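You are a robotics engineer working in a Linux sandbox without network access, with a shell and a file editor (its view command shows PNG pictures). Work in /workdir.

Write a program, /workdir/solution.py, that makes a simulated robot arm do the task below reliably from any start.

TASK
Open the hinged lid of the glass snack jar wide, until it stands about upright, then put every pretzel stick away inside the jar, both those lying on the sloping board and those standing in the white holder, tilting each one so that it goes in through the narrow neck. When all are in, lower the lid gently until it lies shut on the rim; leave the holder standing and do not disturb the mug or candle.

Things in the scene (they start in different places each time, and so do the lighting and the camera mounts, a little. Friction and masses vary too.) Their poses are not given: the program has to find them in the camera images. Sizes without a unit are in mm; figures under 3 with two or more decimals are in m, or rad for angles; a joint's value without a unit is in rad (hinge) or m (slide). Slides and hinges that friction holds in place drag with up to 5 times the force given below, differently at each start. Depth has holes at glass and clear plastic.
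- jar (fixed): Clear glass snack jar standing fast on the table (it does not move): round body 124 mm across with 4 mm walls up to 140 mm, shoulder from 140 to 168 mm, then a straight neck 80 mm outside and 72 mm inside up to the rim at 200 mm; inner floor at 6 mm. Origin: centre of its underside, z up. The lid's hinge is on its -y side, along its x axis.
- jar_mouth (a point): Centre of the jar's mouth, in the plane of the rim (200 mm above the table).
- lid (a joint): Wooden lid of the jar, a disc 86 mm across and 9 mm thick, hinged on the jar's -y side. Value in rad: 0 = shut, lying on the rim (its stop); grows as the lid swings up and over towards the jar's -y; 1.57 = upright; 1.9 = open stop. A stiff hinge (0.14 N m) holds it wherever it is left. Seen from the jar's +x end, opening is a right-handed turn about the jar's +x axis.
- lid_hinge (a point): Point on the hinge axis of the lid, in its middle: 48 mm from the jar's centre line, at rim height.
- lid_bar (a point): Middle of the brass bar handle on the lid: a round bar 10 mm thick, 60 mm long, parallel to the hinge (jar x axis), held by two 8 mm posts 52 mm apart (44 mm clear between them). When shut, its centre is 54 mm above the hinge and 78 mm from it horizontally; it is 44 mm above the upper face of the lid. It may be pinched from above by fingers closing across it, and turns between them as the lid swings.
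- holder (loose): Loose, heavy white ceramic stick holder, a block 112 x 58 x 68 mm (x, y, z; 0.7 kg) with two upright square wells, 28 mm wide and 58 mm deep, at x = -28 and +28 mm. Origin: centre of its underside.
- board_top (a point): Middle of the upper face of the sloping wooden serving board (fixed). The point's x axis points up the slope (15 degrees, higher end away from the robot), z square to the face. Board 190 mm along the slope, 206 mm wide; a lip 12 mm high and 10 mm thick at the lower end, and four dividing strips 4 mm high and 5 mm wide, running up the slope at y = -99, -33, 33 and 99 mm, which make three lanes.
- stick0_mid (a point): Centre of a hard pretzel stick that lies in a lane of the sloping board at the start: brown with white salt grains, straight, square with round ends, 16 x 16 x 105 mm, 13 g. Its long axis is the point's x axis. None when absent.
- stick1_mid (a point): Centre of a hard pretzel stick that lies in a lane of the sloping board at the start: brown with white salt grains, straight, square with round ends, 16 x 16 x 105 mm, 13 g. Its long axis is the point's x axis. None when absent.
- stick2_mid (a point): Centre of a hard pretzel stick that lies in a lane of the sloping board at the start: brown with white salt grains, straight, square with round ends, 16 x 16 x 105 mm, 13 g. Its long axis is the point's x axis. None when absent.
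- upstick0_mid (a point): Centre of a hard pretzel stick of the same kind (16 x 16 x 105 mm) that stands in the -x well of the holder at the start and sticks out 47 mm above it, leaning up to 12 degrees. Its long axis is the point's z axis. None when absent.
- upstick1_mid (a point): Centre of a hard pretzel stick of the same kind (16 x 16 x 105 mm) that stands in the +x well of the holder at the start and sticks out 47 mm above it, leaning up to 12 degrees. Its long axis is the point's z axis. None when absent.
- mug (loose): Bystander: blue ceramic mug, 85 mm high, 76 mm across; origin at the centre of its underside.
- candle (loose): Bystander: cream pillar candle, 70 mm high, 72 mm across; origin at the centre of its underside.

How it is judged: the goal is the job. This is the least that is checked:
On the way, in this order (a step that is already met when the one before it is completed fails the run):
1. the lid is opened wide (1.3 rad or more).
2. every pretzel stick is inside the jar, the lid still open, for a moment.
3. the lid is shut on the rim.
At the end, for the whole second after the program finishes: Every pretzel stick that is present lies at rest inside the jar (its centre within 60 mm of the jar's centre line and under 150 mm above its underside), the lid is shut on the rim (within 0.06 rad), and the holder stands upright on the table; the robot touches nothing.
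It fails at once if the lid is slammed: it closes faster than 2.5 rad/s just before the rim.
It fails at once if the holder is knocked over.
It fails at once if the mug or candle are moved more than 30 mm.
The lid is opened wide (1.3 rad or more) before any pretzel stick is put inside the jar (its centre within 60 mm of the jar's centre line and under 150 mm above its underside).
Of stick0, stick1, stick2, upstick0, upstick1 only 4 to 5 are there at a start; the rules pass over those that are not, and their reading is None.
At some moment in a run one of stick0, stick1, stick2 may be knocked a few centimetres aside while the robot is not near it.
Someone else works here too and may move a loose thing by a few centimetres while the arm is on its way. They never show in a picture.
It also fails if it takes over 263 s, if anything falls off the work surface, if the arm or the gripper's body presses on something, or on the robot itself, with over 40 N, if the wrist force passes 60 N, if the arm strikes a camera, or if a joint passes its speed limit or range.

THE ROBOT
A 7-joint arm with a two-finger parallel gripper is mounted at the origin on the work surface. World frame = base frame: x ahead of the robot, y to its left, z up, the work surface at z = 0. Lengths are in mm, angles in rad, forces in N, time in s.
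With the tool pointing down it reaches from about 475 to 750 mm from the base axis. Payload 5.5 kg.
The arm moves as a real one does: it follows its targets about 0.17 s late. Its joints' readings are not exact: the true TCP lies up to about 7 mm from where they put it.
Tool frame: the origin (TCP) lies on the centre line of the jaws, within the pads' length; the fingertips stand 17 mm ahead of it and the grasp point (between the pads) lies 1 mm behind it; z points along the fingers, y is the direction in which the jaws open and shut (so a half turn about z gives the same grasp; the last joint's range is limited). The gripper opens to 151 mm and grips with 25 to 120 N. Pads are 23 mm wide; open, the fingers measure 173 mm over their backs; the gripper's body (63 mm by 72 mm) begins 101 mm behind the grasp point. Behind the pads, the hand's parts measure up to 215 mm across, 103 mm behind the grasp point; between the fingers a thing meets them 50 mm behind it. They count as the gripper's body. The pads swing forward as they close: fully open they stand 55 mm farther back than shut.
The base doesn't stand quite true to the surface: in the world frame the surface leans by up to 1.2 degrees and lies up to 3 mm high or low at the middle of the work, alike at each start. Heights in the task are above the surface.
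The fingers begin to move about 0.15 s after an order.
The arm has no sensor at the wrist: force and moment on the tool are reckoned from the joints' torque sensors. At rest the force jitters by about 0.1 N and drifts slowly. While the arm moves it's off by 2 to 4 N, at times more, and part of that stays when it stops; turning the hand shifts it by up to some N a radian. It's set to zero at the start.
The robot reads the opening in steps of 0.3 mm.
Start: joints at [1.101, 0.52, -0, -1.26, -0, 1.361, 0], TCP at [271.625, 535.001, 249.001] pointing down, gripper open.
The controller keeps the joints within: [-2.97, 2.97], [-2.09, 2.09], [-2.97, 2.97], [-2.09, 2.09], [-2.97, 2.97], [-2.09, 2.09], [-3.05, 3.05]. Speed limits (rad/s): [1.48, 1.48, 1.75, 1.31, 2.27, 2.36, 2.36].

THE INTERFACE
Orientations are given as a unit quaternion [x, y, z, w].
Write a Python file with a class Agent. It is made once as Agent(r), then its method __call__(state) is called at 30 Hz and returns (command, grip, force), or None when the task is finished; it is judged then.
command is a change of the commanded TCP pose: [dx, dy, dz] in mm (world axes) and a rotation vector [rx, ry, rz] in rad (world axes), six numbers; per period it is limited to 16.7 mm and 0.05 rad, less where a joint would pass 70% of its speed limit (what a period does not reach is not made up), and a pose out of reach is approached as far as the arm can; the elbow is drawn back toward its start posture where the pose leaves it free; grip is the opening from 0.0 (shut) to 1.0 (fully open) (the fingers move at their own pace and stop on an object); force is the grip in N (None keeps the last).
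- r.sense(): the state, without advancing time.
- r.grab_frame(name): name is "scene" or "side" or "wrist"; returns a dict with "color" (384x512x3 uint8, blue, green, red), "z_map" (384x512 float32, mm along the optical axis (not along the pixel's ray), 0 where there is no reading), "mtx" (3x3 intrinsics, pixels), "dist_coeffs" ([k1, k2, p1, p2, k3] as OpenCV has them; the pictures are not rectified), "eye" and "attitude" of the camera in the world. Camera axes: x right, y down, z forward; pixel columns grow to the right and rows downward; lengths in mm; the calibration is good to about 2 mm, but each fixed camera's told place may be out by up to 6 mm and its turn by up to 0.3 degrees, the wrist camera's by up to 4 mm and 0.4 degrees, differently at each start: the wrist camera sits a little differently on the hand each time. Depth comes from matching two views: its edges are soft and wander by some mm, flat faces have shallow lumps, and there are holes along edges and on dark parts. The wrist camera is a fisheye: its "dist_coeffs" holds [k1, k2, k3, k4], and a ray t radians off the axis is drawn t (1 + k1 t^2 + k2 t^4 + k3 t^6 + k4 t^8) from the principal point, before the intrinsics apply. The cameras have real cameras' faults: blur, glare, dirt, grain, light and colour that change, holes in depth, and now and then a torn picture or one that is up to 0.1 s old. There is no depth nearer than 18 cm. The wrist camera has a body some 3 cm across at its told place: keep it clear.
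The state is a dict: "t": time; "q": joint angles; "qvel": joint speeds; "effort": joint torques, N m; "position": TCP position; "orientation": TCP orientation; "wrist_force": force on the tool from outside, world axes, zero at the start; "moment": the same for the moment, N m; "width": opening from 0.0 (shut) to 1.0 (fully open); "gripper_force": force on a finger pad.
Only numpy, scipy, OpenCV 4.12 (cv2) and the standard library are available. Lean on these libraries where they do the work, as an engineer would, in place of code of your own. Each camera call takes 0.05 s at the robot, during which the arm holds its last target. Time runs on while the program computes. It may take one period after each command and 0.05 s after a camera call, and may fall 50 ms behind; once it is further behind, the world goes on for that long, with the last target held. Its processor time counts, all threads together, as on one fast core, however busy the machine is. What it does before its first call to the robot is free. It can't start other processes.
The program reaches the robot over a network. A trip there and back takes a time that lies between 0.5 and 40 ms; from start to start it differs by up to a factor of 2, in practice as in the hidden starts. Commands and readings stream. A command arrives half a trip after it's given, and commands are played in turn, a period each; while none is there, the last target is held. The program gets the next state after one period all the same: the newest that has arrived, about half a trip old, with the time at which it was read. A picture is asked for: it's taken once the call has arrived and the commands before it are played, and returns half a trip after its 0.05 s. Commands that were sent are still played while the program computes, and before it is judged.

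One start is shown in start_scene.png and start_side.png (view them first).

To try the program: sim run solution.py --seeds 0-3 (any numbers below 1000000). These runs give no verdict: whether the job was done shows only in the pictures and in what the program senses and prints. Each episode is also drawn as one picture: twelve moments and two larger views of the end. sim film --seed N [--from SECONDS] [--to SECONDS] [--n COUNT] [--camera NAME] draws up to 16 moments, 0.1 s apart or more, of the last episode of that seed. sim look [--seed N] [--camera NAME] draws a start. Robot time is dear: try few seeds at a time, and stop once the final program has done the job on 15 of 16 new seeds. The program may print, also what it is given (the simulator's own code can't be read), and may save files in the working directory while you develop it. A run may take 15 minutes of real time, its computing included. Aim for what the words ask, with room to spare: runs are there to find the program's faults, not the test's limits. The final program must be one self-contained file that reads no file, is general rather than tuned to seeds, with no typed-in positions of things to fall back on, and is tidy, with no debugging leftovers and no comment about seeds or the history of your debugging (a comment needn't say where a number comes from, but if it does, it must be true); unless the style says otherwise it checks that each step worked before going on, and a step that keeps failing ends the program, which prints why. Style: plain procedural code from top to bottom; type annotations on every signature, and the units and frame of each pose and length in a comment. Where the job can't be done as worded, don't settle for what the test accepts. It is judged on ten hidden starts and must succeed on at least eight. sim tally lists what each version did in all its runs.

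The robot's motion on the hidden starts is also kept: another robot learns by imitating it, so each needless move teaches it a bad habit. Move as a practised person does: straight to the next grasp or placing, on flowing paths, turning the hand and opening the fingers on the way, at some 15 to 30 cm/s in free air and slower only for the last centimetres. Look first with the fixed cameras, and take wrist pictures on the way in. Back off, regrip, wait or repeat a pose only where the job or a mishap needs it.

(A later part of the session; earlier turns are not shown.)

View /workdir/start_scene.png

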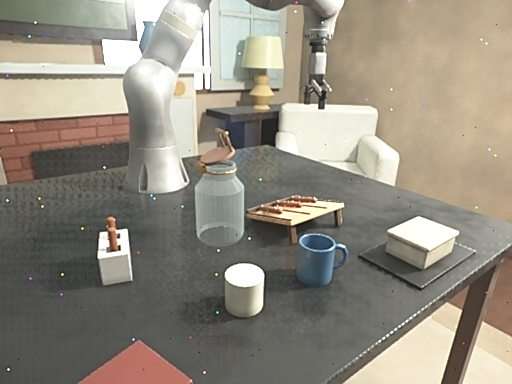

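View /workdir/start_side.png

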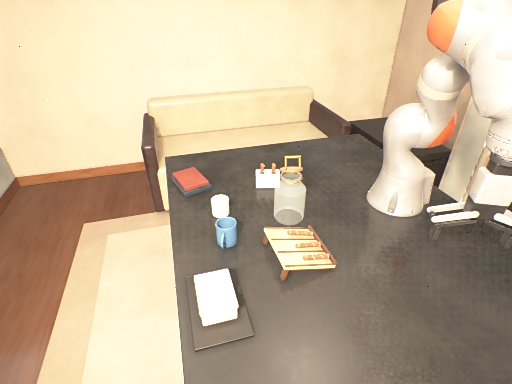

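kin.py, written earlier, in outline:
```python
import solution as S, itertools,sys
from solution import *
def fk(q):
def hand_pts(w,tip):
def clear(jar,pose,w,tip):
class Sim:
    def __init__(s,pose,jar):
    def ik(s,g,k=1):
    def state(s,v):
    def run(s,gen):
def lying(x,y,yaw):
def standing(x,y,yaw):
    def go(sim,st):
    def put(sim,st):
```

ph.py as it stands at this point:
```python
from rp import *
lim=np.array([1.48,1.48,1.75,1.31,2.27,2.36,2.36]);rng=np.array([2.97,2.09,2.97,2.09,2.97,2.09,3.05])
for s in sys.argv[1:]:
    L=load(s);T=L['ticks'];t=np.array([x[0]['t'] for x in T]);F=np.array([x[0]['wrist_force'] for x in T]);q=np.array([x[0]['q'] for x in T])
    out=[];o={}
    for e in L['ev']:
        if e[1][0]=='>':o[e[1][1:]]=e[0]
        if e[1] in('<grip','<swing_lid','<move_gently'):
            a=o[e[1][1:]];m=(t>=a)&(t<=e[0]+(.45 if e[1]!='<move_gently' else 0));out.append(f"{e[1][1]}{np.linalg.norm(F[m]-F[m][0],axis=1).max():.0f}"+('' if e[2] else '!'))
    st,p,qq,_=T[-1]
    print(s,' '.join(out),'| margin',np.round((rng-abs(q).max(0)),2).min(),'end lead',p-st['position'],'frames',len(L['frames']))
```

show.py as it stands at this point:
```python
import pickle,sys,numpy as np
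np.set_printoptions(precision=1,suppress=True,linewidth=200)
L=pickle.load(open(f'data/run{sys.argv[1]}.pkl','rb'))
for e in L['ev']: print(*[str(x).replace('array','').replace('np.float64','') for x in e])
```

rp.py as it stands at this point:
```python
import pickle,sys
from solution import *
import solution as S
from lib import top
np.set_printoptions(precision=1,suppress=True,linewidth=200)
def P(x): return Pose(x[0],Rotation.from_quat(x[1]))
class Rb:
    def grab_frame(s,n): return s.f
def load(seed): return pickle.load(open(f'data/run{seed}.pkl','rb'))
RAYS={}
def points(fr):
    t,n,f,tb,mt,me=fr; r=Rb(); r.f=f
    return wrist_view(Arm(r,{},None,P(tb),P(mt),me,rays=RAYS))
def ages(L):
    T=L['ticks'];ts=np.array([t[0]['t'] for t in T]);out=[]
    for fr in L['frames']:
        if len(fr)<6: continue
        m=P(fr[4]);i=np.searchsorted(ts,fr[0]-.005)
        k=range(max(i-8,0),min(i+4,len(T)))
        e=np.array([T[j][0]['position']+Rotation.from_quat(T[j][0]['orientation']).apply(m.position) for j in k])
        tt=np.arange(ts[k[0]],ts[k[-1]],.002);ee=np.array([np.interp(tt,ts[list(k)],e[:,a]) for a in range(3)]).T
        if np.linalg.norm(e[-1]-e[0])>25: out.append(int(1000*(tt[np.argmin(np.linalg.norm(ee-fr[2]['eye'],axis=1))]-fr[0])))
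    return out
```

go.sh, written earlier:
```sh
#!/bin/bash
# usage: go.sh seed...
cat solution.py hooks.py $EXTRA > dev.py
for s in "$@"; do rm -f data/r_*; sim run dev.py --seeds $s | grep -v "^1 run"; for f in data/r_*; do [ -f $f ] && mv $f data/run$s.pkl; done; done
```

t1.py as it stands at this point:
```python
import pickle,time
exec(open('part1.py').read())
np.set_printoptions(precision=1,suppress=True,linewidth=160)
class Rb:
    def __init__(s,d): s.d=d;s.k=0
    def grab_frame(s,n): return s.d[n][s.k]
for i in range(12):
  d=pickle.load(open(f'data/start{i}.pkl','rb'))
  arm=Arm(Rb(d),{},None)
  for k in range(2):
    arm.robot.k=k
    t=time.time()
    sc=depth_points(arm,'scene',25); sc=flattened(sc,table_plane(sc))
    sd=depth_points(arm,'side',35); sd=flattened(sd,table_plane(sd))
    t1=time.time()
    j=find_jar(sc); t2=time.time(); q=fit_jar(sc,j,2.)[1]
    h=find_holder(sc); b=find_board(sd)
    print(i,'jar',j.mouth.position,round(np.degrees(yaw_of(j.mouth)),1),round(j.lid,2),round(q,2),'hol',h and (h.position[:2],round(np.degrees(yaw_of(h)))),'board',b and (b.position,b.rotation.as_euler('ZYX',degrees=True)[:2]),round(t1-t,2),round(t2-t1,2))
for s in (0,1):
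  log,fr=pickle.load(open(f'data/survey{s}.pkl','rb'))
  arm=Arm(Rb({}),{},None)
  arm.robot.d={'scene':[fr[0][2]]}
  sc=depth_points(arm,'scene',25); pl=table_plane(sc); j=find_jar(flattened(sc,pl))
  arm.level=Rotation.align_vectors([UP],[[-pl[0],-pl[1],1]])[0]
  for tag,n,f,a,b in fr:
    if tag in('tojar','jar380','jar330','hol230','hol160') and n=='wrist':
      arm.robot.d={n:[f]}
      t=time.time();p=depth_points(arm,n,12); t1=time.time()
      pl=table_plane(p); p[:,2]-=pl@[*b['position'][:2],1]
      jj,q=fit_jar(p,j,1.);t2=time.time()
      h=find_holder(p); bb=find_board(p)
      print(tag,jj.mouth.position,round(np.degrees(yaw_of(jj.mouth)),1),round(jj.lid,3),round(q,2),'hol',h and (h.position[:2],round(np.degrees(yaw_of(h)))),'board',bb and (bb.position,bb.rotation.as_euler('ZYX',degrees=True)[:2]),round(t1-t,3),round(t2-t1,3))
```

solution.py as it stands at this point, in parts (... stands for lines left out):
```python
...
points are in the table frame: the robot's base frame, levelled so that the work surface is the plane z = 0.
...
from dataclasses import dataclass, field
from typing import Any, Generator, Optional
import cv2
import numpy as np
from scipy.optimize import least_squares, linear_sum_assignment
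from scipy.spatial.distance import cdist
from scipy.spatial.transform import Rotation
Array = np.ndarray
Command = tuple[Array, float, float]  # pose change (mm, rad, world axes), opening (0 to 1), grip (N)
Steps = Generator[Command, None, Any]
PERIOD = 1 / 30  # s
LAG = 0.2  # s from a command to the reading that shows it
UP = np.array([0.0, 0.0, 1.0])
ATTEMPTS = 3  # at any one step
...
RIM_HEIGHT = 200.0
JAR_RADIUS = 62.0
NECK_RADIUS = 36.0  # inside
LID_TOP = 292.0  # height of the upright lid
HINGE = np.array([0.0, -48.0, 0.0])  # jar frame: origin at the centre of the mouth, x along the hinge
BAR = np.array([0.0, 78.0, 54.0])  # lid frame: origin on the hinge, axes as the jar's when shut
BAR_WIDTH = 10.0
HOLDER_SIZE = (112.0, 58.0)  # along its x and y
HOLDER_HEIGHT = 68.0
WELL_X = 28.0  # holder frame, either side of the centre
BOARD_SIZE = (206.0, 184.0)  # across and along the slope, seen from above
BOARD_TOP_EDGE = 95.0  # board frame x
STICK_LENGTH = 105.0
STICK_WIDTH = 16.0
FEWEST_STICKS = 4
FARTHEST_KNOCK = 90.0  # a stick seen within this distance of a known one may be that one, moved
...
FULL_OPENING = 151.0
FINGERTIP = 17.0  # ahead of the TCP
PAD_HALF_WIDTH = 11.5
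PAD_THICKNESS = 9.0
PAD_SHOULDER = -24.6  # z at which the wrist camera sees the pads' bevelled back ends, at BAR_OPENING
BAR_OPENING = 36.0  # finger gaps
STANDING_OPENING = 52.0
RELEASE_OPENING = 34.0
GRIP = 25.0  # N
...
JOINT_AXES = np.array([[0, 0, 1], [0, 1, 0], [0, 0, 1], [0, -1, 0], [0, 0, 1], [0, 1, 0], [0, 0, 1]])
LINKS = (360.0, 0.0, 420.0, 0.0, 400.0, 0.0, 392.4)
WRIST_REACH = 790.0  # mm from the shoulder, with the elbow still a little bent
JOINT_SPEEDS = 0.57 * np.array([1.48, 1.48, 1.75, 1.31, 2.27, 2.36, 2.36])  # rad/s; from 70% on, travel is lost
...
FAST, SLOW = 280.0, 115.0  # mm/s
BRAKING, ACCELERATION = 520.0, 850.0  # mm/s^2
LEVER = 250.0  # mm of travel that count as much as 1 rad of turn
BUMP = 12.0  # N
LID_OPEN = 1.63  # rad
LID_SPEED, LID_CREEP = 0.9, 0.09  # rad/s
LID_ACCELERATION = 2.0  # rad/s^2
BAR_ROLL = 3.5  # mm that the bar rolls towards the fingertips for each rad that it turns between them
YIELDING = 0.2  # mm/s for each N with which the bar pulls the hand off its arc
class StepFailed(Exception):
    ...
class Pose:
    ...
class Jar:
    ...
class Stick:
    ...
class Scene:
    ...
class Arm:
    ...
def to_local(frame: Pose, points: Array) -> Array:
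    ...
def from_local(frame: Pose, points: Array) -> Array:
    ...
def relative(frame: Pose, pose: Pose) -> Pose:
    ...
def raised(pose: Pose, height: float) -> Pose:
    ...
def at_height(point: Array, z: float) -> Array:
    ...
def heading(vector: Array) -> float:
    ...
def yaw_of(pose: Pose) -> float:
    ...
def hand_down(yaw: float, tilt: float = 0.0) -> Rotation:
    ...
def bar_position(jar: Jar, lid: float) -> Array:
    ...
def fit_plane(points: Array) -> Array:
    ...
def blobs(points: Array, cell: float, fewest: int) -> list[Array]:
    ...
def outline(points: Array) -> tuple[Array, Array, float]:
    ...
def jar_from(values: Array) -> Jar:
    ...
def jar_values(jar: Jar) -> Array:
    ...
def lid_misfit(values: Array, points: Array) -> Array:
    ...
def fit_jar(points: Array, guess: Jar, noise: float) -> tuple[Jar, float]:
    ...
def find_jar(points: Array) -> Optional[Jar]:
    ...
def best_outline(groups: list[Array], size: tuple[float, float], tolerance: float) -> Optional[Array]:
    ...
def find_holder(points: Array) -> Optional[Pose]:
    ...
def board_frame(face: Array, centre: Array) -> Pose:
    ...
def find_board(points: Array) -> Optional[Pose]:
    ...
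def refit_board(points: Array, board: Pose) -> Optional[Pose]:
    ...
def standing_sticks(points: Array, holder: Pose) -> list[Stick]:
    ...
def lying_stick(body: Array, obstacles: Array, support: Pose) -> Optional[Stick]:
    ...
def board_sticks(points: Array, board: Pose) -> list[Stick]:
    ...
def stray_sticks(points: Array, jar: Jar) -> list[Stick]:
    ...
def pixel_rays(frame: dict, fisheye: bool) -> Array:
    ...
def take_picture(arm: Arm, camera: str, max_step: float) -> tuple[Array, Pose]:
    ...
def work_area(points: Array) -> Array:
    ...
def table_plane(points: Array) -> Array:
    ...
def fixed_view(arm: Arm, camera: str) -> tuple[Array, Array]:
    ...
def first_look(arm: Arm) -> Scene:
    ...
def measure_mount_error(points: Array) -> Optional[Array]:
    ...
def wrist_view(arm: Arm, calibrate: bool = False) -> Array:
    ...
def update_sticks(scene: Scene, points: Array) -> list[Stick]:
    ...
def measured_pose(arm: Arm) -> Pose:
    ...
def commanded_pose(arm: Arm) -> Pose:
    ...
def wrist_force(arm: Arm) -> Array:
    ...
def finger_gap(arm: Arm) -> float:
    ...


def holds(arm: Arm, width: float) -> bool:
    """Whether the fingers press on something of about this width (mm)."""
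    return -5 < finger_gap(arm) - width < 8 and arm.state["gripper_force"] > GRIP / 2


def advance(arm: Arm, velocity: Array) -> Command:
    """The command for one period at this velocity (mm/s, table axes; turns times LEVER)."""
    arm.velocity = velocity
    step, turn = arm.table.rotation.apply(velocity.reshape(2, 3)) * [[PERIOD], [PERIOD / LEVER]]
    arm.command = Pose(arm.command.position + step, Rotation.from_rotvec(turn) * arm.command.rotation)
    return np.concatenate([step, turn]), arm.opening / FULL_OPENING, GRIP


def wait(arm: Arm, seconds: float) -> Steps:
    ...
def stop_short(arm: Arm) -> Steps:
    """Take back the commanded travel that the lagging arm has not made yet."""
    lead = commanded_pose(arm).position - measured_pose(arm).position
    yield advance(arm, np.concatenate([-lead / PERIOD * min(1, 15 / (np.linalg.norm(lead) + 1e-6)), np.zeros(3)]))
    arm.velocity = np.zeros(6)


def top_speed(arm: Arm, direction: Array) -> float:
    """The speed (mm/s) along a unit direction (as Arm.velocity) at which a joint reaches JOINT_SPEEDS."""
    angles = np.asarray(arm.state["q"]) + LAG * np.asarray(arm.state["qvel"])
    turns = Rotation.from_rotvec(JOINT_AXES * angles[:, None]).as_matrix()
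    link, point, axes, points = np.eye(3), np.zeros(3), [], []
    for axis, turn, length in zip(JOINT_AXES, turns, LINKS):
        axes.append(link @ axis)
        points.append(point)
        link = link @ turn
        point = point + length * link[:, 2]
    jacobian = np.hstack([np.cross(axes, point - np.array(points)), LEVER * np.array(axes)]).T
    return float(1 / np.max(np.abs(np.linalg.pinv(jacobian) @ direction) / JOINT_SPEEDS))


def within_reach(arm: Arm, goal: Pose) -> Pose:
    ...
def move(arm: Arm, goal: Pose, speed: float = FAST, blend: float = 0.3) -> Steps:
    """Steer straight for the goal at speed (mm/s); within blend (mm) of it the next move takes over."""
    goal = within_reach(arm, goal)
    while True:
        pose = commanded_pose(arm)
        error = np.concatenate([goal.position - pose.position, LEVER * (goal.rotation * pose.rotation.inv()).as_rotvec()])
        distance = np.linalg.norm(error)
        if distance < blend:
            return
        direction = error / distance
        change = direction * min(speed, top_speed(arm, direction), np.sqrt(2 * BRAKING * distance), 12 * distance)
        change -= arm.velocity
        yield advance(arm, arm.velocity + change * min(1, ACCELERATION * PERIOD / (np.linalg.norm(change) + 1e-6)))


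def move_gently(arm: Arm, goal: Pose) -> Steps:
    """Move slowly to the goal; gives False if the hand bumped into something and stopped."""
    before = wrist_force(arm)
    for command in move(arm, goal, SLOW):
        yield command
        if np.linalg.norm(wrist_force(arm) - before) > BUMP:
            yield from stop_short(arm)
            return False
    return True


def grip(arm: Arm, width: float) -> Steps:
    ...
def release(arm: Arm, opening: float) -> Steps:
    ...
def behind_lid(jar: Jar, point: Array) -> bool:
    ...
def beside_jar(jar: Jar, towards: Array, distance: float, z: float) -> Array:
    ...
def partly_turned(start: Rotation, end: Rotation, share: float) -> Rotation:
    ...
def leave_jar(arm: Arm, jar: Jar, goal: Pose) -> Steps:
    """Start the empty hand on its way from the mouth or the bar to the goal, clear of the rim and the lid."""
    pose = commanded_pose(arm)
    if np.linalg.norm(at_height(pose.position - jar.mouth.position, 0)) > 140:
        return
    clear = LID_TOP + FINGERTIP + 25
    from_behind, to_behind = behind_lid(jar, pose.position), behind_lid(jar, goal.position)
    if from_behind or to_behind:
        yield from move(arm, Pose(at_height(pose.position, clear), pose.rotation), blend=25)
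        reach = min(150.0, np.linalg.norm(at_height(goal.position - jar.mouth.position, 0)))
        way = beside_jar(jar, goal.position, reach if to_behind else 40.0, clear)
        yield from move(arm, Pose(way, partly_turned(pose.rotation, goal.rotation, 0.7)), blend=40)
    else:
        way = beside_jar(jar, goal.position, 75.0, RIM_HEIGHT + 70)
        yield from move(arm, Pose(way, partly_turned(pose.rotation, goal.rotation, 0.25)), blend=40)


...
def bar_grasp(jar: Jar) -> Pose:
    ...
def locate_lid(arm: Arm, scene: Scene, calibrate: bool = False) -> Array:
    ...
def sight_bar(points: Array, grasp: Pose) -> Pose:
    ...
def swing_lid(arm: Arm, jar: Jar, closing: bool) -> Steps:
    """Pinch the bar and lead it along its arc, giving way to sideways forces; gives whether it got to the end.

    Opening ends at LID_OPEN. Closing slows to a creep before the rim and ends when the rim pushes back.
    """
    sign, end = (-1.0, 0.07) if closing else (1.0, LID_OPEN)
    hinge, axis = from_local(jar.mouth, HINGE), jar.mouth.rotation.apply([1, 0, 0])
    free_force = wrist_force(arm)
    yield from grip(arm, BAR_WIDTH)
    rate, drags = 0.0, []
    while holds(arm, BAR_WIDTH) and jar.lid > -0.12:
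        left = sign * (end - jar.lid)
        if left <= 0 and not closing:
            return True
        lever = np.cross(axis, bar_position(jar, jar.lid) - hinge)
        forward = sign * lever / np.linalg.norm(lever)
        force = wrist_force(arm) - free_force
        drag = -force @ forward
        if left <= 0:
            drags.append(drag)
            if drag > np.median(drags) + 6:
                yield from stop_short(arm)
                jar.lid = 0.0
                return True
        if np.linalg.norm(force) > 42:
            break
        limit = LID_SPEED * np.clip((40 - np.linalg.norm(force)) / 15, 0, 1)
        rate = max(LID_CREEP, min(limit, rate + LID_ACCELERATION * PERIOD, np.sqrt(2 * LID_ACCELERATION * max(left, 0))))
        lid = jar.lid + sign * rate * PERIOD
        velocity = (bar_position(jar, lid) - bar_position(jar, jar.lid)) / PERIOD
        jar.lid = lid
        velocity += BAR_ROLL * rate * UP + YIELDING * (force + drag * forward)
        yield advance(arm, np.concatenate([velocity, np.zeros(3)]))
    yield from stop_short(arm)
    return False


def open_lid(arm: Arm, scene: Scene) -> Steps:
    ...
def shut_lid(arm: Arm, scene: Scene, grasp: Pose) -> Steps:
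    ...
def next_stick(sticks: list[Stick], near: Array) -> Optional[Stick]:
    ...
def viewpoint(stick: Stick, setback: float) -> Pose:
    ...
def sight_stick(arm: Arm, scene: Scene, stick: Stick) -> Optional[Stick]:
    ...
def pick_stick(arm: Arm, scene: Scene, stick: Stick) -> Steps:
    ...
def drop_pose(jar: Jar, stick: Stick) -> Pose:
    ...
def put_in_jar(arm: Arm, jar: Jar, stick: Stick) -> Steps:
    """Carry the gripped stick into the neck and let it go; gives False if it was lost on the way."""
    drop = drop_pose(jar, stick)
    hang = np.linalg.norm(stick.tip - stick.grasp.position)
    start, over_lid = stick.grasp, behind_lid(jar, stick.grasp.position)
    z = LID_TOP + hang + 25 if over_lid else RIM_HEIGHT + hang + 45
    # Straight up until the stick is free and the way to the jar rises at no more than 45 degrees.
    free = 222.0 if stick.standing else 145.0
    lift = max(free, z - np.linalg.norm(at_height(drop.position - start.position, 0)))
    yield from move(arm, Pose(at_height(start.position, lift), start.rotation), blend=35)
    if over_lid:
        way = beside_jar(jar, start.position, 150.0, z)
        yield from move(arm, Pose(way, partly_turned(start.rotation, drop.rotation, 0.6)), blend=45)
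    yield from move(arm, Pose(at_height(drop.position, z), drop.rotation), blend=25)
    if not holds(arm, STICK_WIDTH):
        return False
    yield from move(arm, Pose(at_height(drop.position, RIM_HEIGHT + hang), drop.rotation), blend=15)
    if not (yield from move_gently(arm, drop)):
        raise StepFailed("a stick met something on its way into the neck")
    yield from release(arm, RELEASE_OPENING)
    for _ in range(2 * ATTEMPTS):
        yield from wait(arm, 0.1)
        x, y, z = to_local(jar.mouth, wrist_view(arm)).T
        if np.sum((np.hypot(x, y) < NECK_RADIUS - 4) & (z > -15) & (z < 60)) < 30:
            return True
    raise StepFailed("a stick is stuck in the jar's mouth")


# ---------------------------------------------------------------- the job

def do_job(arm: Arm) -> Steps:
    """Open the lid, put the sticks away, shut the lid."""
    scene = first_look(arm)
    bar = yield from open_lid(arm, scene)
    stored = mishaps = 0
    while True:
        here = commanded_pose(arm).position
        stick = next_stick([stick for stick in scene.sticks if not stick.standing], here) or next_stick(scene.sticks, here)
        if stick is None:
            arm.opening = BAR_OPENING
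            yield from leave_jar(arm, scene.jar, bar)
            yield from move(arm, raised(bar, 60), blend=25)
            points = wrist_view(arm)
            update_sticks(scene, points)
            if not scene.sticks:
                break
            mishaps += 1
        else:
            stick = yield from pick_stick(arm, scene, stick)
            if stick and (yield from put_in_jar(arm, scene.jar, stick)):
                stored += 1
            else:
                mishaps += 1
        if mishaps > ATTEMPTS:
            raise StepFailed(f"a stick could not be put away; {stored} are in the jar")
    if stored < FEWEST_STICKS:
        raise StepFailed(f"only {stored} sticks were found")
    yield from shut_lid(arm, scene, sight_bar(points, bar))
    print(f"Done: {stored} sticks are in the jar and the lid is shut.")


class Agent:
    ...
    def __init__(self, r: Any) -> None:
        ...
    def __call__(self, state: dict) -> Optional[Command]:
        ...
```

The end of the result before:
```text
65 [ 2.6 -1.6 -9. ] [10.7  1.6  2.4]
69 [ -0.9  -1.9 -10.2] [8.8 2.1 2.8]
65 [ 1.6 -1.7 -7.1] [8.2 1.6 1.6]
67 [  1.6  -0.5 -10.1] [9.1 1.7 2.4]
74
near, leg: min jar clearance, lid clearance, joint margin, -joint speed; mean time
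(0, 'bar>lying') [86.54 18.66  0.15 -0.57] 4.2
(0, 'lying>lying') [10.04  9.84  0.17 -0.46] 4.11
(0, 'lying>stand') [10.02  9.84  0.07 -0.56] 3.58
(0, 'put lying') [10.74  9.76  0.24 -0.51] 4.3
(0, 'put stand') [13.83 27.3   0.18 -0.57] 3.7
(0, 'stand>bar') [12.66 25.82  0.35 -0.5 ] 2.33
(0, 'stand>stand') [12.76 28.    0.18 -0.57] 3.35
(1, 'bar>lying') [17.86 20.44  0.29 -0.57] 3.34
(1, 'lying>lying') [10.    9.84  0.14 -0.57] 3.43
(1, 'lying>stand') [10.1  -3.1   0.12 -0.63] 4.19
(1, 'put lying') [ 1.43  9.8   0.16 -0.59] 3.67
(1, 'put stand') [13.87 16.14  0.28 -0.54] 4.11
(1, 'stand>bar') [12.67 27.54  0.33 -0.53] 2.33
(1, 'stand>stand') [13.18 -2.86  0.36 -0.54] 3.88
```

```bash
cd /workdir; cat > k2.py <<'E'
from kin import *
import itertools
for jx,sx,syaw,jyaw in itertools.product((480,590),(485,610),(-.45,.35),(-.45,.45)):
    jar=jar_from(np.array([jx,-20,200,jyaw,1.6]));st=lying(sx,120,syaw)
    sim=Sim(st.grasp,jar);sim.arm.opening=0;sim.w=15;sim.tip=to_local(st.grasp,st.tip);sim.state(sim.q*0)
    best=(99,);qm=np.zeros(7)
    for c in put_in_jar(sim.arm,jar,st):
        o=sim.run([c]); qm=np.maximum(qm,abs(sim.q))
        if o[0]<best[0]: m=measured_pose(sim.arm);best=(o[0].round(1),to_local(jar.mouth,m.position).round(),to_local(jar.mouth,from_local(m,to_local(st.grasp,st.tip))).round())
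    print(jx,sx,syaw,jyaw,best,(rng-qm))
E
OMP_NUM_THREADS=1 python3 k2.py
```

```text
480 485 -0.45 -0.45 (np.float64(11.0), array([ 5., -7., 29.]), array([ -5.,   7., -58.])) [1.78 1.4  2.11 0.29 2.46 0.71 1.02]
480 485 -0.45 0.45 (np.float64(11.0), array([-1., -9., 29.]), array([  1.,   9., -58.])) [1.74 1.54 2.2  0.19 2.29 0.79 0.96]
480 485 0.35 -0.45 (np.float64(10.8), array([ 5., -7., 29.]), array([ -5.,   7., -59.])) [1.89 1.46 2.28 0.22 2.34 0.65 0.93]
480 485 0.35 0.45 (np.float64(10.8), array([-1., -9., 29.]), array([  1.,   9., -59.])) [1.91 1.58 2.4  0.16 2.21 0.73 0.87]
480 610 -0.45 -0.45 (np.float64(9.9), array([15., 31., 95.]), array([-12.,  49.,  12.])) [1.67 1.32 1.93 0.35 2.57 0.75 1.12]
480 610 -0.45 0.45 (np.float64(8.5), array([39.,  9., 90.]), array([31., 43.,  8.])) [1.57 1.32 1.95 0.19 2.41 0.86 1.08]
480 610 0.35 -0.45 (np.float64(4.3), array([18., 41., 85.]), array([-19.,  47.,   5.])) [1.73 1.35 2.05 0.34 2.47 0.72 1.06]
480 610 0.35 0.45 (np.float64(2.0), array([43., 11., 85.]), array([23., 42.,  5.])) [1.7  1.35 2.14 0.19 2.31 0.8  0.98]
590 485 -0.45 -0.45 (np.float64(11.1), array([ 5., -7., 29.]), array([ -5.,   7., -58.])) [1.91 1.17 2.   0.29 2.67 0.73 1.26]
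590 485 -0.45 0.45 (np.float64(11.1), array([-1., -9., 29.]), array([  1.,   9., -58.])) [1.84 1.27 2.   0.29 2.56 0.91 1.28]
590 485 0.35 -0.45 (np.float64(10.8), array([ 5., -7., 29.]), array([ -5.,   7., -59.])) [1.94 1.21 2.1  0.29 2.53 0.71 1.21]
590 485 0.35 0.45 (np.float64(10.9), array([-1., -9., 29.]), array([  1.,   9., -59.])) [1.91 1.32 2.13 0.26 2.42 0.88 1.2 ]
590 610 -0.45 -0.45 (np.float64(11.0), array([ 5., -7., 29.]), array([ -5.,   7., -58.])) [1.94 1.16 1.99 0.67 2.66 0.73 1.27]
590 610 -0.45 0.45 (np.float64(11.1), array([-1., -9., 29.]), array([  1.,   9., -58.])) [1.82 1.26 1.97 0.48 2.58 0.86 1.3 ]
590 610 0.35 -0.45 (np.float64(10.8), array([ 5., -7., 29.]), array([ -5.,   7., -59.])) [1.94 1.18 2.03 0.53 2.61 0.73 1.24]
590 610 0.35 0.45 (np.float64(10.8), array([-1., -9., 29.]), array([  1.,   9., -59.])) [1.86 1.29 2.04 0.45 2.51 0.88 1.25]
```

```bash
cd /workdir; python3 - <<'E'
exec(open('ed.py').read())
rep("    # Straight up until the stick is free and the way to the jar rises at no more than 45 degrees.\n","    # Straight up until the stick is free, and higher near the jar, so that its tip passes well over the rim.\n")
rep("z - np.linalg.norm(at_height(drop.position","z - 0.6 * np.linalg.norm(at_height(drop.position")
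rep('''def top_speed(''','''def make_up_lost_travel(arm: Arm) -> None:
    """With the arm at rest in free air: if it is not where it was sent, go on from where it is."""
    pose = Pose(np.array(arm.state["position"]), Rotation.from_quat(arm.state["orientation"]))  # world frame
    if np.linalg.norm(pose_error(pose, arm.command)) > 3:
        arm.command = pose


def top_speed(''')
rep('''def advance(''','''def pose_error(pose: Pose, goal: Pose) -> Array:
    """The way from a pose to a goal: a shift, and a rotation vector times LEVER (both mm)."""
    return np.concatenate([goal.position - pose.position, LEVER * (goal.rotation * pose.rotation.inv()).as_rotvec()])


def advance(''')
rep('''        pose = commanded_pose(arm)
        error = np.concatenate([goal.position - pose.position, LEVER * (goal.rotation * pose.rotation.inv()).as_rotvec()])
''','''        error = pose_error(commanded_pose(arm), goal)
''')
rep('''< 30:
            return True
''','''< 30:
            make_up_lost_travel(arm)
            return True
''')
save()
E
OMP_NUM_THREADS=1 python3 k2.py | cut -c1-45 | sed -n 5,8p; ./go.sh 3 4 5 6 7; python3 ph.py 3 4 5 6 7
```

```text
480 610 -0.45 -0.45 (np.float64(10.7), array(
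480 610 -0.45 0.45 (np.float64(10.8), array([
480 610 0.35 -0.45 (np.float64(11.1), array([
480 610 0.35 0.45 (np.float64(11.2), array([-
seed 3: ran (46.83 s)
  peaks (forces smoothed over 0.04 s; joint_speed as a share of its limit): {'wrist_N': 22.33, 'joint_speed': 0.54}; upsets: ['stick2 knocked at 32.2 s']
  printed:
    Done: 4 sticks are in the jar and the lid is shut.
seed 3 drawn, picture: /workdir/pics/film_33_3.png
seed 4: ran (46.14 s)
  peaks (forces smoothed over 0.04 s; joint_speed as a share of its limit): {'wrist_N': 16.58, 'joint_speed': 0.55}
  printed:
    Done: 4 sticks are in the jar and the lid is shut.
seed 4 drawn, picture: /workdir/pics/film_34_4.png
seed 5: ran (50.07 s, 0.07 s of it while the program computed)
  peaks (forces smoothed over 0.04 s; joint_speed as a share of its limit): {'wrist_N': 16.56, 'joint_speed': 0.48}
  printed:
    Done: 4 sticks are in the jar and the lid is shut.
seed 5 drawn, picture: /workdir/pics/film_35_5.png
seed 6: ran (53.48 s, 0.12 s of it while the program computed)
  peaks (forces smoothed over 0.04 s; joint_speed as a share of its limit): {'wrist_N': 17.49, 'joint_speed': 0.55}; upsets: ['stick0 knocked at 19.1 s']
  printed:
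    Done: 5 sticks are in the jar and the lid is shut.
seed 6 drawn, picture: /workdir/pics/film_36_6.png
seed 7: ran (57.9 s, 0.17 s of it while the program computed)
  peaks (forces smoothed over 0.04 s; joint_speed as a share of its limit): {'wrist_N': 16.63, 'joint_speed': 0.57}; upsets: ['stick1 knocked at 29.2 s']
  printed:
    Done: 5 sticks are in the jar and the lid is shut.
seed 7 drawn, picture: /workdir/pics/film_37_7.png
3 m2 g10 s21 m4 g27 m3 m5 g23 m3 m3 g4 m3 m4 g4 m3 m3 g15 s19 | margin 0.22 end lead [-0.2  0.1  5.7] frames 20
4 m4 g8 s16 m4 g25 m3 m3 g21 m4 m4 g23 m3 m4 g5 m2 m4 g5 s18 | margin 0.36 end lead [-0.2 -0.   6.1] frames 20
5 m5 g13 s19 m4 g23 m3 m3 g23 m4 m5 g23 m3 m2 g6 m2 m3 g7 s20 | margin 0.34 end lead [-0.1  0.1  6.1] frames 20
6 m3 g7 s17 m4 g26 m3 m4 g23 m4 m3 g25 m3 m4 g3 m3 m3 g4 m3 m3 g7 s19 | margin 0.3 end lead [-0.2 -0.   6.1] frames 23
7 m4 g8 s14 m5 g18 m4 m4 g26 m3 m3 g24 m4 m2 g3 m5 m5 g5 m3 m3 g11 s14 | margin 0.23 end lead [-0.1  0.1  5.6] frames 23
```

```bash
cd /workdir; cat > ends.py <<'E'
import sys,glob,cv2,numpy as np,re
ims=[]
for s in sys.argv[1:]:
    f=max(glob.glob(f'pics/film_*_{s}.png'),key=lambda x:int(x.split('_')[1]));im=cv2.imread(f)
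    a=im[675+90:675+330,60:540];b=im[675+130:675+370,600+190:600+450];c=cv2.resize(im[450+60:450+200,900+20:900+230],(360,240),interpolation=cv2.INTER_CUBIC)
    x=np.hstack([a[:,:400],b,c]);cv2.putText(x,s,(5,25),0,.9,(0,255,255),2);ims.append(x)
if len(ims)%2: ims.append(ims[0]*0)
cv2.imwrite('pics/ends.png',np.vstack([np.hstack(ims[i:i+2]) for i in range(0,len(ims),2)]))
E
python3 ends.py 2 3 4 5 6 7; for s in 3 4 5 6 7; do echo == $s; python3 show.py $s | grep -E "sticks|lid |False" | sed 's/[][(),]//g; s/  */ /g' | cut -c1-220; done
```

View /workdir/pics/ends.png

```text
== 3
1.92 sticks 4 459. -44.1 97. -20 52.0 512.1 -63.5 97. -20 52.0 539.2 274.2 77.7 -6 34 542.9 140.3 80. 3 34 holder 487.9 -54.1
3.48 lid 487.8 -288. 199.7 4.1 0.343
3.48 sticks 4 460.5 -47.5 97. -19 52.0 513. -66. 97. -19 52.0 541.4 140.2 83.2 1 34 540.6 275.1 82.2 -5 34 holder 485.7 -53.2
4.01 lid 486.8 -288.3 200.4 5.0 0.336
6.8 <swing_lid True 8.4
9.37 sticks 4 462. -44.7 97. -19 52.0 513.5 -62.8 97. -19 52.0 541. 273.1 80.1 -5 34 543.9 138.8 82. 2 34 holder 486.1 -55.3
9.93 sticks 4 461. -46.5 97. -21 52.0 513.5 -66.2 97. -21 52.0 541.6 272.8 79.7 -5 34 545.1 139.6 82. 2 34 holder 483.6 -58.1
18.06 sticks 3 460.8 -46.7 97. -20 52.0 513.1 -65.4 97. -20 52.0 505.4 274. 70. -4 34 holder 484.8 -58.5
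18.66 sticks 3 461.6 -45. 97. -23 52.0 513.7 -67. 97. -23 52.0 506. 274.8 69.8 -6 34 holder 485.9 -58.5
26.15 sticks 1 512.9 -65.8 97. -19 52.0 461.6 -45. 97. -23 52.0 holder 486.9 -54.7
26.75 sticks 2 461.9 -45.7 97. -21 52.0 515.1 -65.6 97. -21 52.0 holder 484.8 -54.8
32.82 sticks 1 459.4 -46.6 97. -19 52.0 holder 483.9 -52.1
33.42 sticks 1 462. -45.9 97. -20 52.0 holder 485.9 -56.1
40.24 sticks 0 holder 483.9 -52.4
44.51 <swing_lid True 8.4
45.48 lid 488.1 -290. 200. 4.5 0.006
45.48 <shut_lid False 36.1
== 4
1.87 sticks 4 510.4 -281.7 97. -22 52.0 533.3 176.1 69.5 -3 34 535.6 236.2 69.1 -1 34 539.2 315.5 68.6 3 34 holder 535.2 -295.2
2.93 lid 572.8 -44. 199.8 -19.0 0.187
2.93 sticks 4 510.7 -277.9 97. -20 52.0 531.9 173.6 69.6 -2 34 537.6 233.3 70.2 -2 34 538.9 315.4 69.3 6 34 holder 536.8 -290.8
3.5 lid 573.3 -44.7 199.7 -17.7 0.186
6.43 <swing_lid True 8.4
8.37 sticks 3 534. 175.2 69.7 -2 34 536.7 234.8 69.6 1 34 538.3 314.3 68.9 4 34 510.7 -277.9 97. -20 52.0 holder 536.8 -290.8
8.94 sticks 3 534. 175.2 69.6 -2 34 540.7 315. 69.2 4 34 537.6 235.6 69.6 1 34 510.7 -277.9 97. -20 52.0 holder 536.8 -290.8
15.71 sticks 2 539.7 314.8 68.9 3 34 538.1 235.6 69.7 0 34 510.7 -277.9 97. -20 52.0 holder 536.8 -290.8
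16.31 sticks 2 537. 236.5 69.6 0 34 541.4 315.3 69.5 4 34 510.7 -277.9 97. -20 52.0 holder 536.8 -290.8
23.28 sticks 1 541.3 315.6 69.5 2 34 510.7 -277.9 97. -20 52.0 holder 536.8 -290.8
23.88 sticks 1 541.5 316.7 69.6 3 34 510.7 -277.9 97. -20 52.0 holder 536.8 -290.8
31.26 sticks 1 511.4 -280. 97. -18 52.0 holder 535.5 -290.1
31.82 sticks 1 511.2 -281.4 97. -19 52.0 holder 533. -289.7
39.49 sticks 0 holder 537.2 -291.8
43.8 <swing_lid True 8.1
44.77 lid 573.9 -45. 199.7 -18.7 0.001
44.77 <shut_lid False 36.1
== 5
1.92 sticks 4 532.4 -18.8 97. -25 52.0 569. 163.2 68.9 -1 34 573.1 225.2 69. -3 34 574.8 291.4 68.4 -4 34 holder 558.1 -33.4
3.48 lid 481.2 -289.6 199.2 -9.7 0.204
3.48 sticks 4 534.3 -24.2 97. -28 52.0 569. 160.8 69. 0 34 571.8 222.4 68.8 -2 34 575.3 289.2 68.8 -4 34 holder 557. -32.8
4.12 lid 482.5 -290.8 198.9 -8.6 0.208
7.05 <swing_lid True 8.1
9.72 sticks 4 535.6 -20. 97. -26 52.0 571.4 162.6 69.5 -1 34 573.9 223.2 69.2 -2 34 576.1 290.5 68.7 -4 34 holder 557.4 -32.8
10.28 sticks 4 534.9 -20.5 97. -26 52.0 570.8 163.6 69.5 -1 34 574.4 224.5 69.4 -2 34 577. 291.1 68.9 -3 34 holder 556.4 -34.3
18.45 sticks 3 534.8 -19. 97. -27 52.0 573.9 224.9 69.3 -1 34 576. 291. 68.9 -4 34 holder 557.7 -34.3
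19.05 sticks 3 535. -19.9 97. -27 52.0 575. 225.6 69.8 -2 34 576.5 291.7 69.1 -4 34 holder 557.3 -34.6
27.52 sticks 2 536. -17.2 97. -26 52.0 577.4 291.5 69.4 -4 34 holder 559.8 -32.2
28.12 sticks 2 534.8 -19. 97. -28 52.0 576.8 292.8 69.4 -4 34 holder 560. -35.8
35.75 sticks 1 533.2 -24.4 97. -24 52.0 holder 557.7 -34.5
36.34 sticks 1 534.9 -22.3 97. -29 52.0 holder 557.2 -32.6
43.33 sticks 0 holder 555.2 -36.6
47.67 <swing_lid True 8.1
48.63 lid 481.9 -291.1 198.8 -8.2 0.006
48.63 <shut_lid False 36.1
== 6
1.8 sticks 3 481.8 126.4 68.6 -14 34 503.6 196. 68.4 -16 34 521.8 252. 68.3 -23 34 holder 577.8 -277.3
2.87 lid 533.1 -51.1 199.1 -4.0 0.337
2.87 sticks 5 546.8 -275.8 97. -8 52.0 601.7 -283.2 97. -8 52.0 481.9 123.6 70. -14 34 502.9 194.4 69.7 -14 34 520.5 250.2 69.6 -23 34 holder 572.4 -282.3
3.41 lid 532.7 -50.7 199.8 -4.2 0.33
6.24 <swing_lid True 8.4
8.07 sticks 3 481.4 124.1 69.5 -14 34 503.6 193.3 69.5 -16 34 520.8 249.8 69.4 -23 34 546.8 -275.8 97. -8 52.0 601.7 -283.2 97. -8 52.0 holder 572.4 -282.3
8.64 sticks 3 483.4 123.7 69.6 -14 34 522.3 249.1 69.3 -23 34 505. 193.3 69.5 -15 34 546.8 -275.8 97. -8 52.0 601.7 -283.2 97. -8 52.0 holder 581. -281.
15.08 sticks 3 604.2 -283.3 97. -16 52.0 522.1 250.2 69.2 -24 34 505.6 193.5 69.6 -14 34 546.8 -275.8 97. -8 52.0 holder 584.8 -280.7
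15.68 sticks 2 504.9 194.5 69.3 -16 34 523. 250.6 69.3 -23 34 604.2 -283.3 97. -16 52.0 546.8 -275.8 97. -8 52.0 holder 584.8 -280.7
22.19 sticks 2 601.3 -287.3 97. -12 52.0 528.8 271.3 69.4 -17 34 546.8 -275.8 97. -8 52.0 holder 581.9 -286.2
22.8 sticks 1 529.9 271.7 69.4 -18 34 601.3 -287.3 97. -12 52.0 546.8 -275.8 97. -8 52.0 holder 581.9 -286.2
30.1 sticks 2 548.1 -279. 97. -11 52.0 601.3 -286.2 97. -11 52.0 holder 574.3 -284.3
30.71 sticks 2 548.9 -279.5 97. -10 52.0 602.9 -287.2 97. -10 52.0 holder 573.3 -282.8
38.48 sticks 1 603. -286.4 97. -8 52.0 holder 571.8 -283.5
39.05 sticks 1 604.3 -286.4 97. -11 52.0 holder 573.7 -283. 
46.72 sticks 0 holder 573. -283.8
51.02 <swing_lid True 8.1
51.99 lid 533.9 -52.6 199.1 -4.9 0.004
51.99 <shut_lid False 36.1
== 7
2.17 sticks 5 513.1 -36.2 97. 17 52.0 565.9 -20. 97. 17 52.0 517.8 135.6 68.6 -14 34 527.7 201.6 68.1 -11 34 538.5 272.4 67.7 -3 34 holder 540.7 -30.8
3.63 lid 506.4 -273. 199.4 -11.9 0.34
3.63 sticks 5 513.1 -42. 97. 22 52.0 564.4 -24.1 97. 22 52.0 514.7 132.2 68.6 -15 34 526.5 196.7 68.9 -12 34 536.5 270.3 68.5 -3 34 holder 539.6 -30.9
4.2 lid 506.5 -273.6 199.4 -11.7 0.337
6.96 <swing_lid True 8.1
9.49 sticks 5 514.6 -35.7 97. 19 52.0 565.9 -18.5 97. 19 52.0 517.7 134.2 69. -14 34 528.4 199.5 69. -11 34 539.5 271.1 68.8 -1 34 holder 538.1 -29.6
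10.06 sticks 5 515. -35.2 97. 17 52.0 567.7 -18.9 97. 17 52.0 519.4 135.4 69.4 -14 26 540.6 271.1 68.8 -1 34 530. 199.8 69.2 -11 34 holder 539.3 -30.8
17.73 sticks 4 514.9 -34.9 97. 18 52.0 567.3 -17.9 97. 18 52.0 529.3 200.1 69.1 -13 26 540.6 271.2 69. -2 34 holder 541.3 -29.5
18.32 sticks 4 516.6 -36.7 97. 19 52.0 568.9 -19.1 97. 19 52.0 530.5 201.3 69.5 -12 34 541. 272.1 69.2 -2 34 holder 540.6 -31.7
26.42 sticks 3 516. -36.4 97. 18 52.0 568. -19.4 97. 18 52.0 541.4 272.2 69.2 -2 34 holder 539.5 -31.9
27.02 sticks 3 517.4 -37.4 97. 18 52.0 569.5 -20.2 97. 18 52.0 541.9 273.6 69.3 -2 34 holder 541.3 -32.6
34.94 sticks 2 513.6 -38.9 97. 17 52.0 565.5 -21.5 97. 17 52.0 holder 537.3 -30.2
35.53 sticks 2 514.9 -37.8 97. 18 52.0 567. -20.5 97. 18 52.0 holder 537.5 -29.8
43.07 sticks 1 567. -22.4 97. 17 52.0 holder 540.3 -30.2
43.66 sticks 1 568.3 -20.8 97. 18 52.0 holder 538.4 -31.1
51.22 sticks 0 holder 536.7 -28.3
55.52 <swing_lid True 8.1
56.48 lid 507.3 -274.5 199. -10.8 0.005
56.48 <shut_lid False 36.1
```

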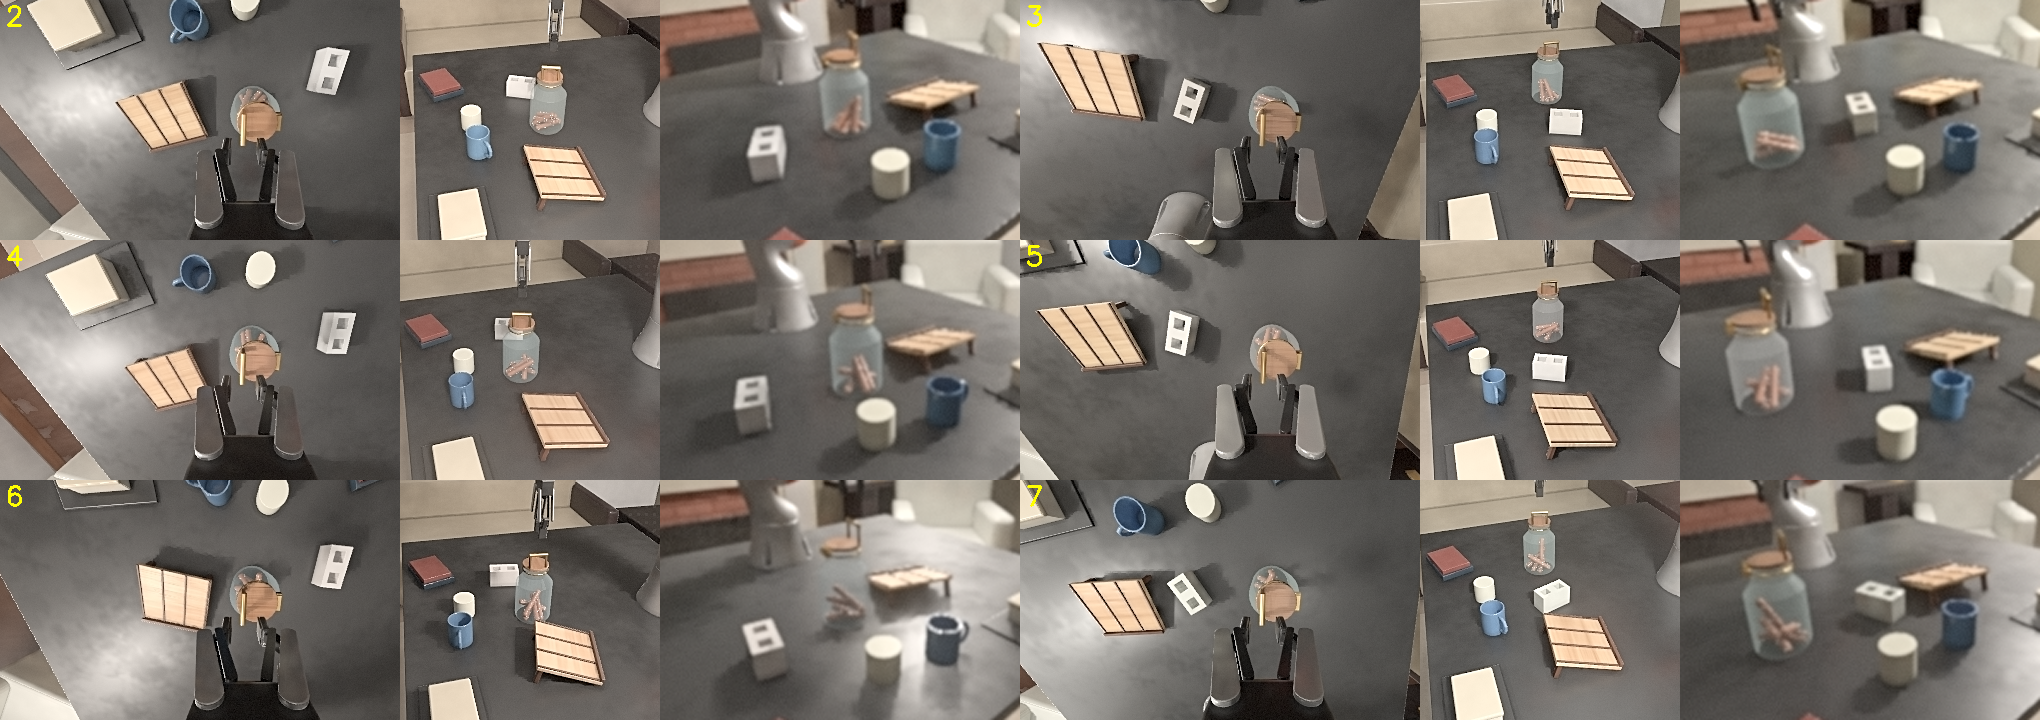

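```bash
cd /workdir; python3 - <<'E'
exec(open('ed.py').read())
rep("if drag > np.median(drags) + 6:","if drag > max(np.median(drags) + 6, BUMP):")
rep('''    if not (yield from move_gently(arm, drop)):
        raise StepFailed("a stick met something on its way into the neck")
''','''    yield from move_gently(arm, drop)
    if commanded_pose(arm).position[2] - hang > RIM_HEIGHT - 20:
        raise StepFailed("a stick met something on its way into the neck")
''')
rep("(z > -15) & (z < 60)","(z > -5) & (z < 60)")
between("def do_job","class Agent",'''def store_sticks(arm: Arm, scene: Scene, bar: Pose) -> Steps:
    """Put the sticks into the jar, lying ones first, until a look from over the bar's grasp shows no more.

    Gives the points (mm) of that last look.
    """
    stored, expected, mishaps = 0, FEWEST_STICKS, 0
    while mishaps <= ATTEMPTS:
        here = commanded_pose(arm).position
        lying = [stick for stick in scene.sticks if not stick.standing]
        stick = next_stick(lying, here) or next_stick(scene.sticks, here)
        if stick is None:
            arm.opening = BAR_OPENING
            yield from leave_jar(arm, scene.jar, bar)
            yield from move(arm, raised(bar, 60), blend=25)
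            points = wrist_view(arm)
            update_sticks(scene, points)
            if not scene.sticks and stored >= expected:
                return points
            mishaps += 1
        elif (stick := (yield from pick_stick(arm, scene, stick))) is None:
            mishaps += 1
        elif (yield from put_in_jar(arm, scene.jar, stick)):
            stored += 1
        else:
            expected = max(expected, stored + 1 + len(scene.sticks))
            mishaps += 1
    reason = "could not be gripped" if scene.sticks else "cannot be found"
    raise StepFailed(f"{stored} sticks are in the jar, but another {reason}")


# ---------------------------------------------------------------- the job

def do_job(arm: Arm) -> Steps:
    """Open the lid, put the sticks away, shut the lid."""
    scene = first_look(arm)
    bar = yield from open_lid(arm, scene)
    points = yield from store_sticks(arm, scene, bar)
    yield from shut_lid(arm, scene, sight_bar(points, bar))
    print("Done: the sticks are in the jar and the lid is shut.")


''')
s=s.replace('''# ---------------------------------------------------------------- the job

def store_sticks''','def store_sticks')
save()
E
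cat > mish.py <<'E'

# forced mishaps
CNT={'put':0,'grip':0,'swing':0}
_put=put_in_jar
def put_in_jar(arm,jar,stick):
    CNT['put']+=1
    if CNT['put']==1:
        p=stick.grasp.position
        yield from move(arm,Pose(at_height(p,150),stick.grasp.rotation),blend=20)
        yield from move(arm,Pose(np.array([700,p[1]-60,150.]),hand_down(.7)),blend=10) if False else move(arm,Pose(np.array([560,430,140.]),hand_down(.6)),blend=10)
        yield from move(arm,Pose(np.array([560,430,80.]),hand_down(.6)))
        yield from release(arm,34); yield from wait(arm,.3); arm.opening=0
        yield from move(arm,raised(stick.grasp,100),blend=20)
    return (yield from _put(arm,jar,stick))
_mg=move_gently
def move_gently(arm,goal):
    CNT['grip']+=1
    if CNT['grip']==3: goal=raised(goal,18)
    return (yield from _mg(arm,goal))
_sw=swing_lid
def swing_lid(arm,jar,closing):
    CNT['swing']+=1
    if CNT['swing'] in(3,):
        for c in _sw(arm,jar,closing):
            yield c
            if jar.lid<0.06: yield from wait(arm,.1); return True
    return (yield from _sw(arm,jar,closing))
E
sed -i "s/in(3,)/in(2,)/" mish.py
EXTRA=mish.py ./go.sh 4; python3 show.py 4 | grep -E "sticks|lid |False|<put|<grip" | sed 's/[][(),]//g; s/  */ /g' | cut -c1-220; python3 ph.py 4
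cat > t1.py <<'E'
from rp import *
for i in range(12):
  d=pickle.load(open(f'data/start{i}.pkl','rb'));o=[]
  for k in range(3):
    class B:
        def grab_frame(s,n): return d[n][k]
    arm=Arm(B(),{},None,None);f,s=fixed_view(arm,'scene')[0],fixed_view(arm,'side')[0]
    j,h,h2,b,b2=find_jar(f),find_holder(f),find_holder(s),find_board(s),find_board(f)
    o.append((j and round(np.degrees(yaw_of(j.mouth))),h and h.position[:2].round().tolist(),h2 and h2.position[:2].round().tolist(),bool(b),bool(b2)))
  print(i,o)
E
python3 t1.py
```

```text
seed 4: ran (62.38 s)
  peaks (forces smoothed over 0.04 s; joint_speed as a share of its limit): {'wrist_N': 17.08, 'joint_speed': 0.55}
  printed:
    Done: the sticks are in the jar and the lid is shut.
seed 4 drawn, picture: /workdir/pics/film_38_4.png
1.87 sticks 4 510.4 -281.7 97. -22 52.0 533.3 176.1 69.5 -3 34 535.6 236.2 69.1 -1 34 539.2 315.5 68.6 3 34 holder 535.2 -295.2
2.93 lid 572.8 -44. 199.8 -19.0 0.187
2.93 sticks 4 510.7 -277.9 97. -20 52.0 531.9 173.6 69.6 -2 34 537.6 233.3 70.2 -2 34 538.9 315.4 69.3 6 34 holder 536.8 -290.8
3.5 lid 573.3 -44.7 199.7 -17.7 0.186
4.47 <grip True 8.4
6.43 <swing_lid True 8.4
8.37 sticks 3 534. 175.2 69.7 -2 34 536.7 234.8 69.6 1 34 538.3 314.3 68.9 4 34 510.7 -277.9 97. -20 52.0 holder 536.8 -290.8
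8.94 sticks 3 534. 175.2 69.6 -2 34 540.7 315. 69.2 4 34 537.6 235.6 69.6 1 34 510.7 -277.9 97. -20 52.0 holder 536.8 -290.8
10.01 <grip True 14.5
15.97 <put_in_jar False -0.0
18.01 sticks 3 562. 420.2 23. 23 34 540. 315. 69.3 3 34 537.2 235.9 69.6 1 34 510.7 -277.9 97. -20 52.0 holder 536.8 -290.8
18.57 sticks 3 562.4 420.2 23. 23 34 536.8 236.9 69.4 0 34 541.3 315.2 69.5 4 34 510.7 -277.9 97. -20 52.0 holder 536.8 -290.8
19.57 <grip False 0.3
20.14 <pick_stick False 33.9
20.31 sticks 3 563.1 420.3 23. 23 34 538.2 236.8 69.9 1 34 541.3 314.8 69.4 3 34 510.7 -277.9 97. -20 52.0 holder 536.8 -290.8
21.08 sticks 3 562.2 420. 23. 22 34 537.5 236.6 69.6 0 34 540.4 315. 69.1 3 34 510.7 -277.9 97. -20 52.0 holder 536.8 -290.8
22.12 <grip True 14.5
25.95 <put_in_jar True 33.9
28.05 sticks 2 562.1 420. 23. 23 34 541.2 315.6 69.4 3 34 510.7 -277.9 97. -20 52.0 holder 536.8 -290.8
28.65 sticks 2 564. 421.1 23. 23 34 541.8 316.6 69.8 3 34 510.7 -277.9 97. -20 52.0 holder 536.8 -290.8
29.69 <grip True 14.5
33.66 <put_in_jar True 33.9
36.19 sticks 1 563.8 421.2 23. 23 34 510.7 -277.9 97. -20 52.0 holder 536.8 -290.8
36.79 sticks 1 564.5 422.5 23. 23 34 510.7 -277.9 97. -20 52.0 holder 536.8 -290.8
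37.83 <grip True 14.5
42.42 <put_in_jar True 33.9
45.0 sticks 1 511.6 -280.7 97. -21 52.0 holder 535.1 -290.4
45.57 sticks 1 511.4 -281.1 97. -19 52.0 holder 535. -291.
46.77 <grip True 14.8
51.07 <put_in_jar True 33.9
53.27 sticks 0 holder 536.7 -290.9
54.44 <grip True 8.4
57.74 lid 573.2 -45.3 199.8 -17.8 0.057
59.08 <grip True 8.4
60.04 <swing_lid True 8.4
61.01 lid 574.1 -45. 199.5 -18.6 0.005
61.01 <shut_lid False 36.1
4 m4 g8 s16 m4 g25 m3 g2! m3 g25 m2 m4 g23 m2 m2 g26 m3 m3 g4 m2 m5 g5 m3 g11 s20 | margin 0.33 end lead [-0.2 -0.   6.1] frames 25
0 [(-13, [559.0, -270.0], None, True, True), (-6, [556.0, -269.0], [775.0, 67.0], True, True), (-9, [555.0, -269.0], None, True, True)]
1 [(25, [533.0, -25.0], [534.0, -21.0], True, True), (23, [530.0, -24.0], [532.0, -15.0], True, True), (22, [530.0, -19.0], [534.0, -18.0], True, True)]
2 [(8, [484.0, -50.0], [491.0, -45.0], True, True), (7, [479.0, -52.0], [491.0, -38.0], True, True), (6, [490.0, -51.0], [491.0, -45.0], True, True)]
3 [(-5, [545.0, -276.0], [553.0, -255.0], True, True), (0, [542.0, -275.0], [553.0, -255.0], True, True), (-3, [537.0, -272.0], [551.0, -261.0], True, True)]
4 [(-11, [538.0, -287.0], None, True, True), (-10, [535.0, -287.0], None, True, True), (-5, [543.0, -289.0], None, True, True)]
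5 [(1, [563.0, -30.0], [563.0, -33.0], True, True), (3, [566.0, -33.0], [560.0, -22.0], True, True), (3, [561.0, -27.0], [566.0, -31.0], True, True)]
6 [(-3, [581.0, -277.0], [585.0, -264.0], True, False), (-1, [578.0, -277.0], [802.0, 42.0], True, True), (-5, [579.0, -277.0], [580.0, -268.0], True, True)]
7 [(-4, [542.0, -28.0], [548.0, -19.0], True, True), (-5, [544.0, -29.0], [544.0, -11.0], True, True), (-6, [543.0, -23.0], [549.0, -17.0], True, True)]
8 [(13, [573.0, -288.0], [768.0, 42.0], True, True), (18, [573.0, -288.0], [567.0, -279.0], True, True), (16, [573.0, -288.0], [575.0, -275.0], True, True)]
9 [(15, [563.0, -49.0], [572.0, -48.0], True, True), (15, [567.0, -46.0], [568.0, -49.0], True, True), (15, [563.0, -49.0], [573.0, -44.0], True, True)]
10 [(-14, [529.0, -291.0], None, True, True), (-12, [528.0, -292.0], [766.0, 39.0], True, True), (-16, [528.0, -291.0], None, True, True)]
11 [(-5, [490.0, -273.0], [513.0, -262.0], True, True), (-4, [492.0, -272.0], None, True, True), (-6, [491.0, -271.0], None, True, True)]
```

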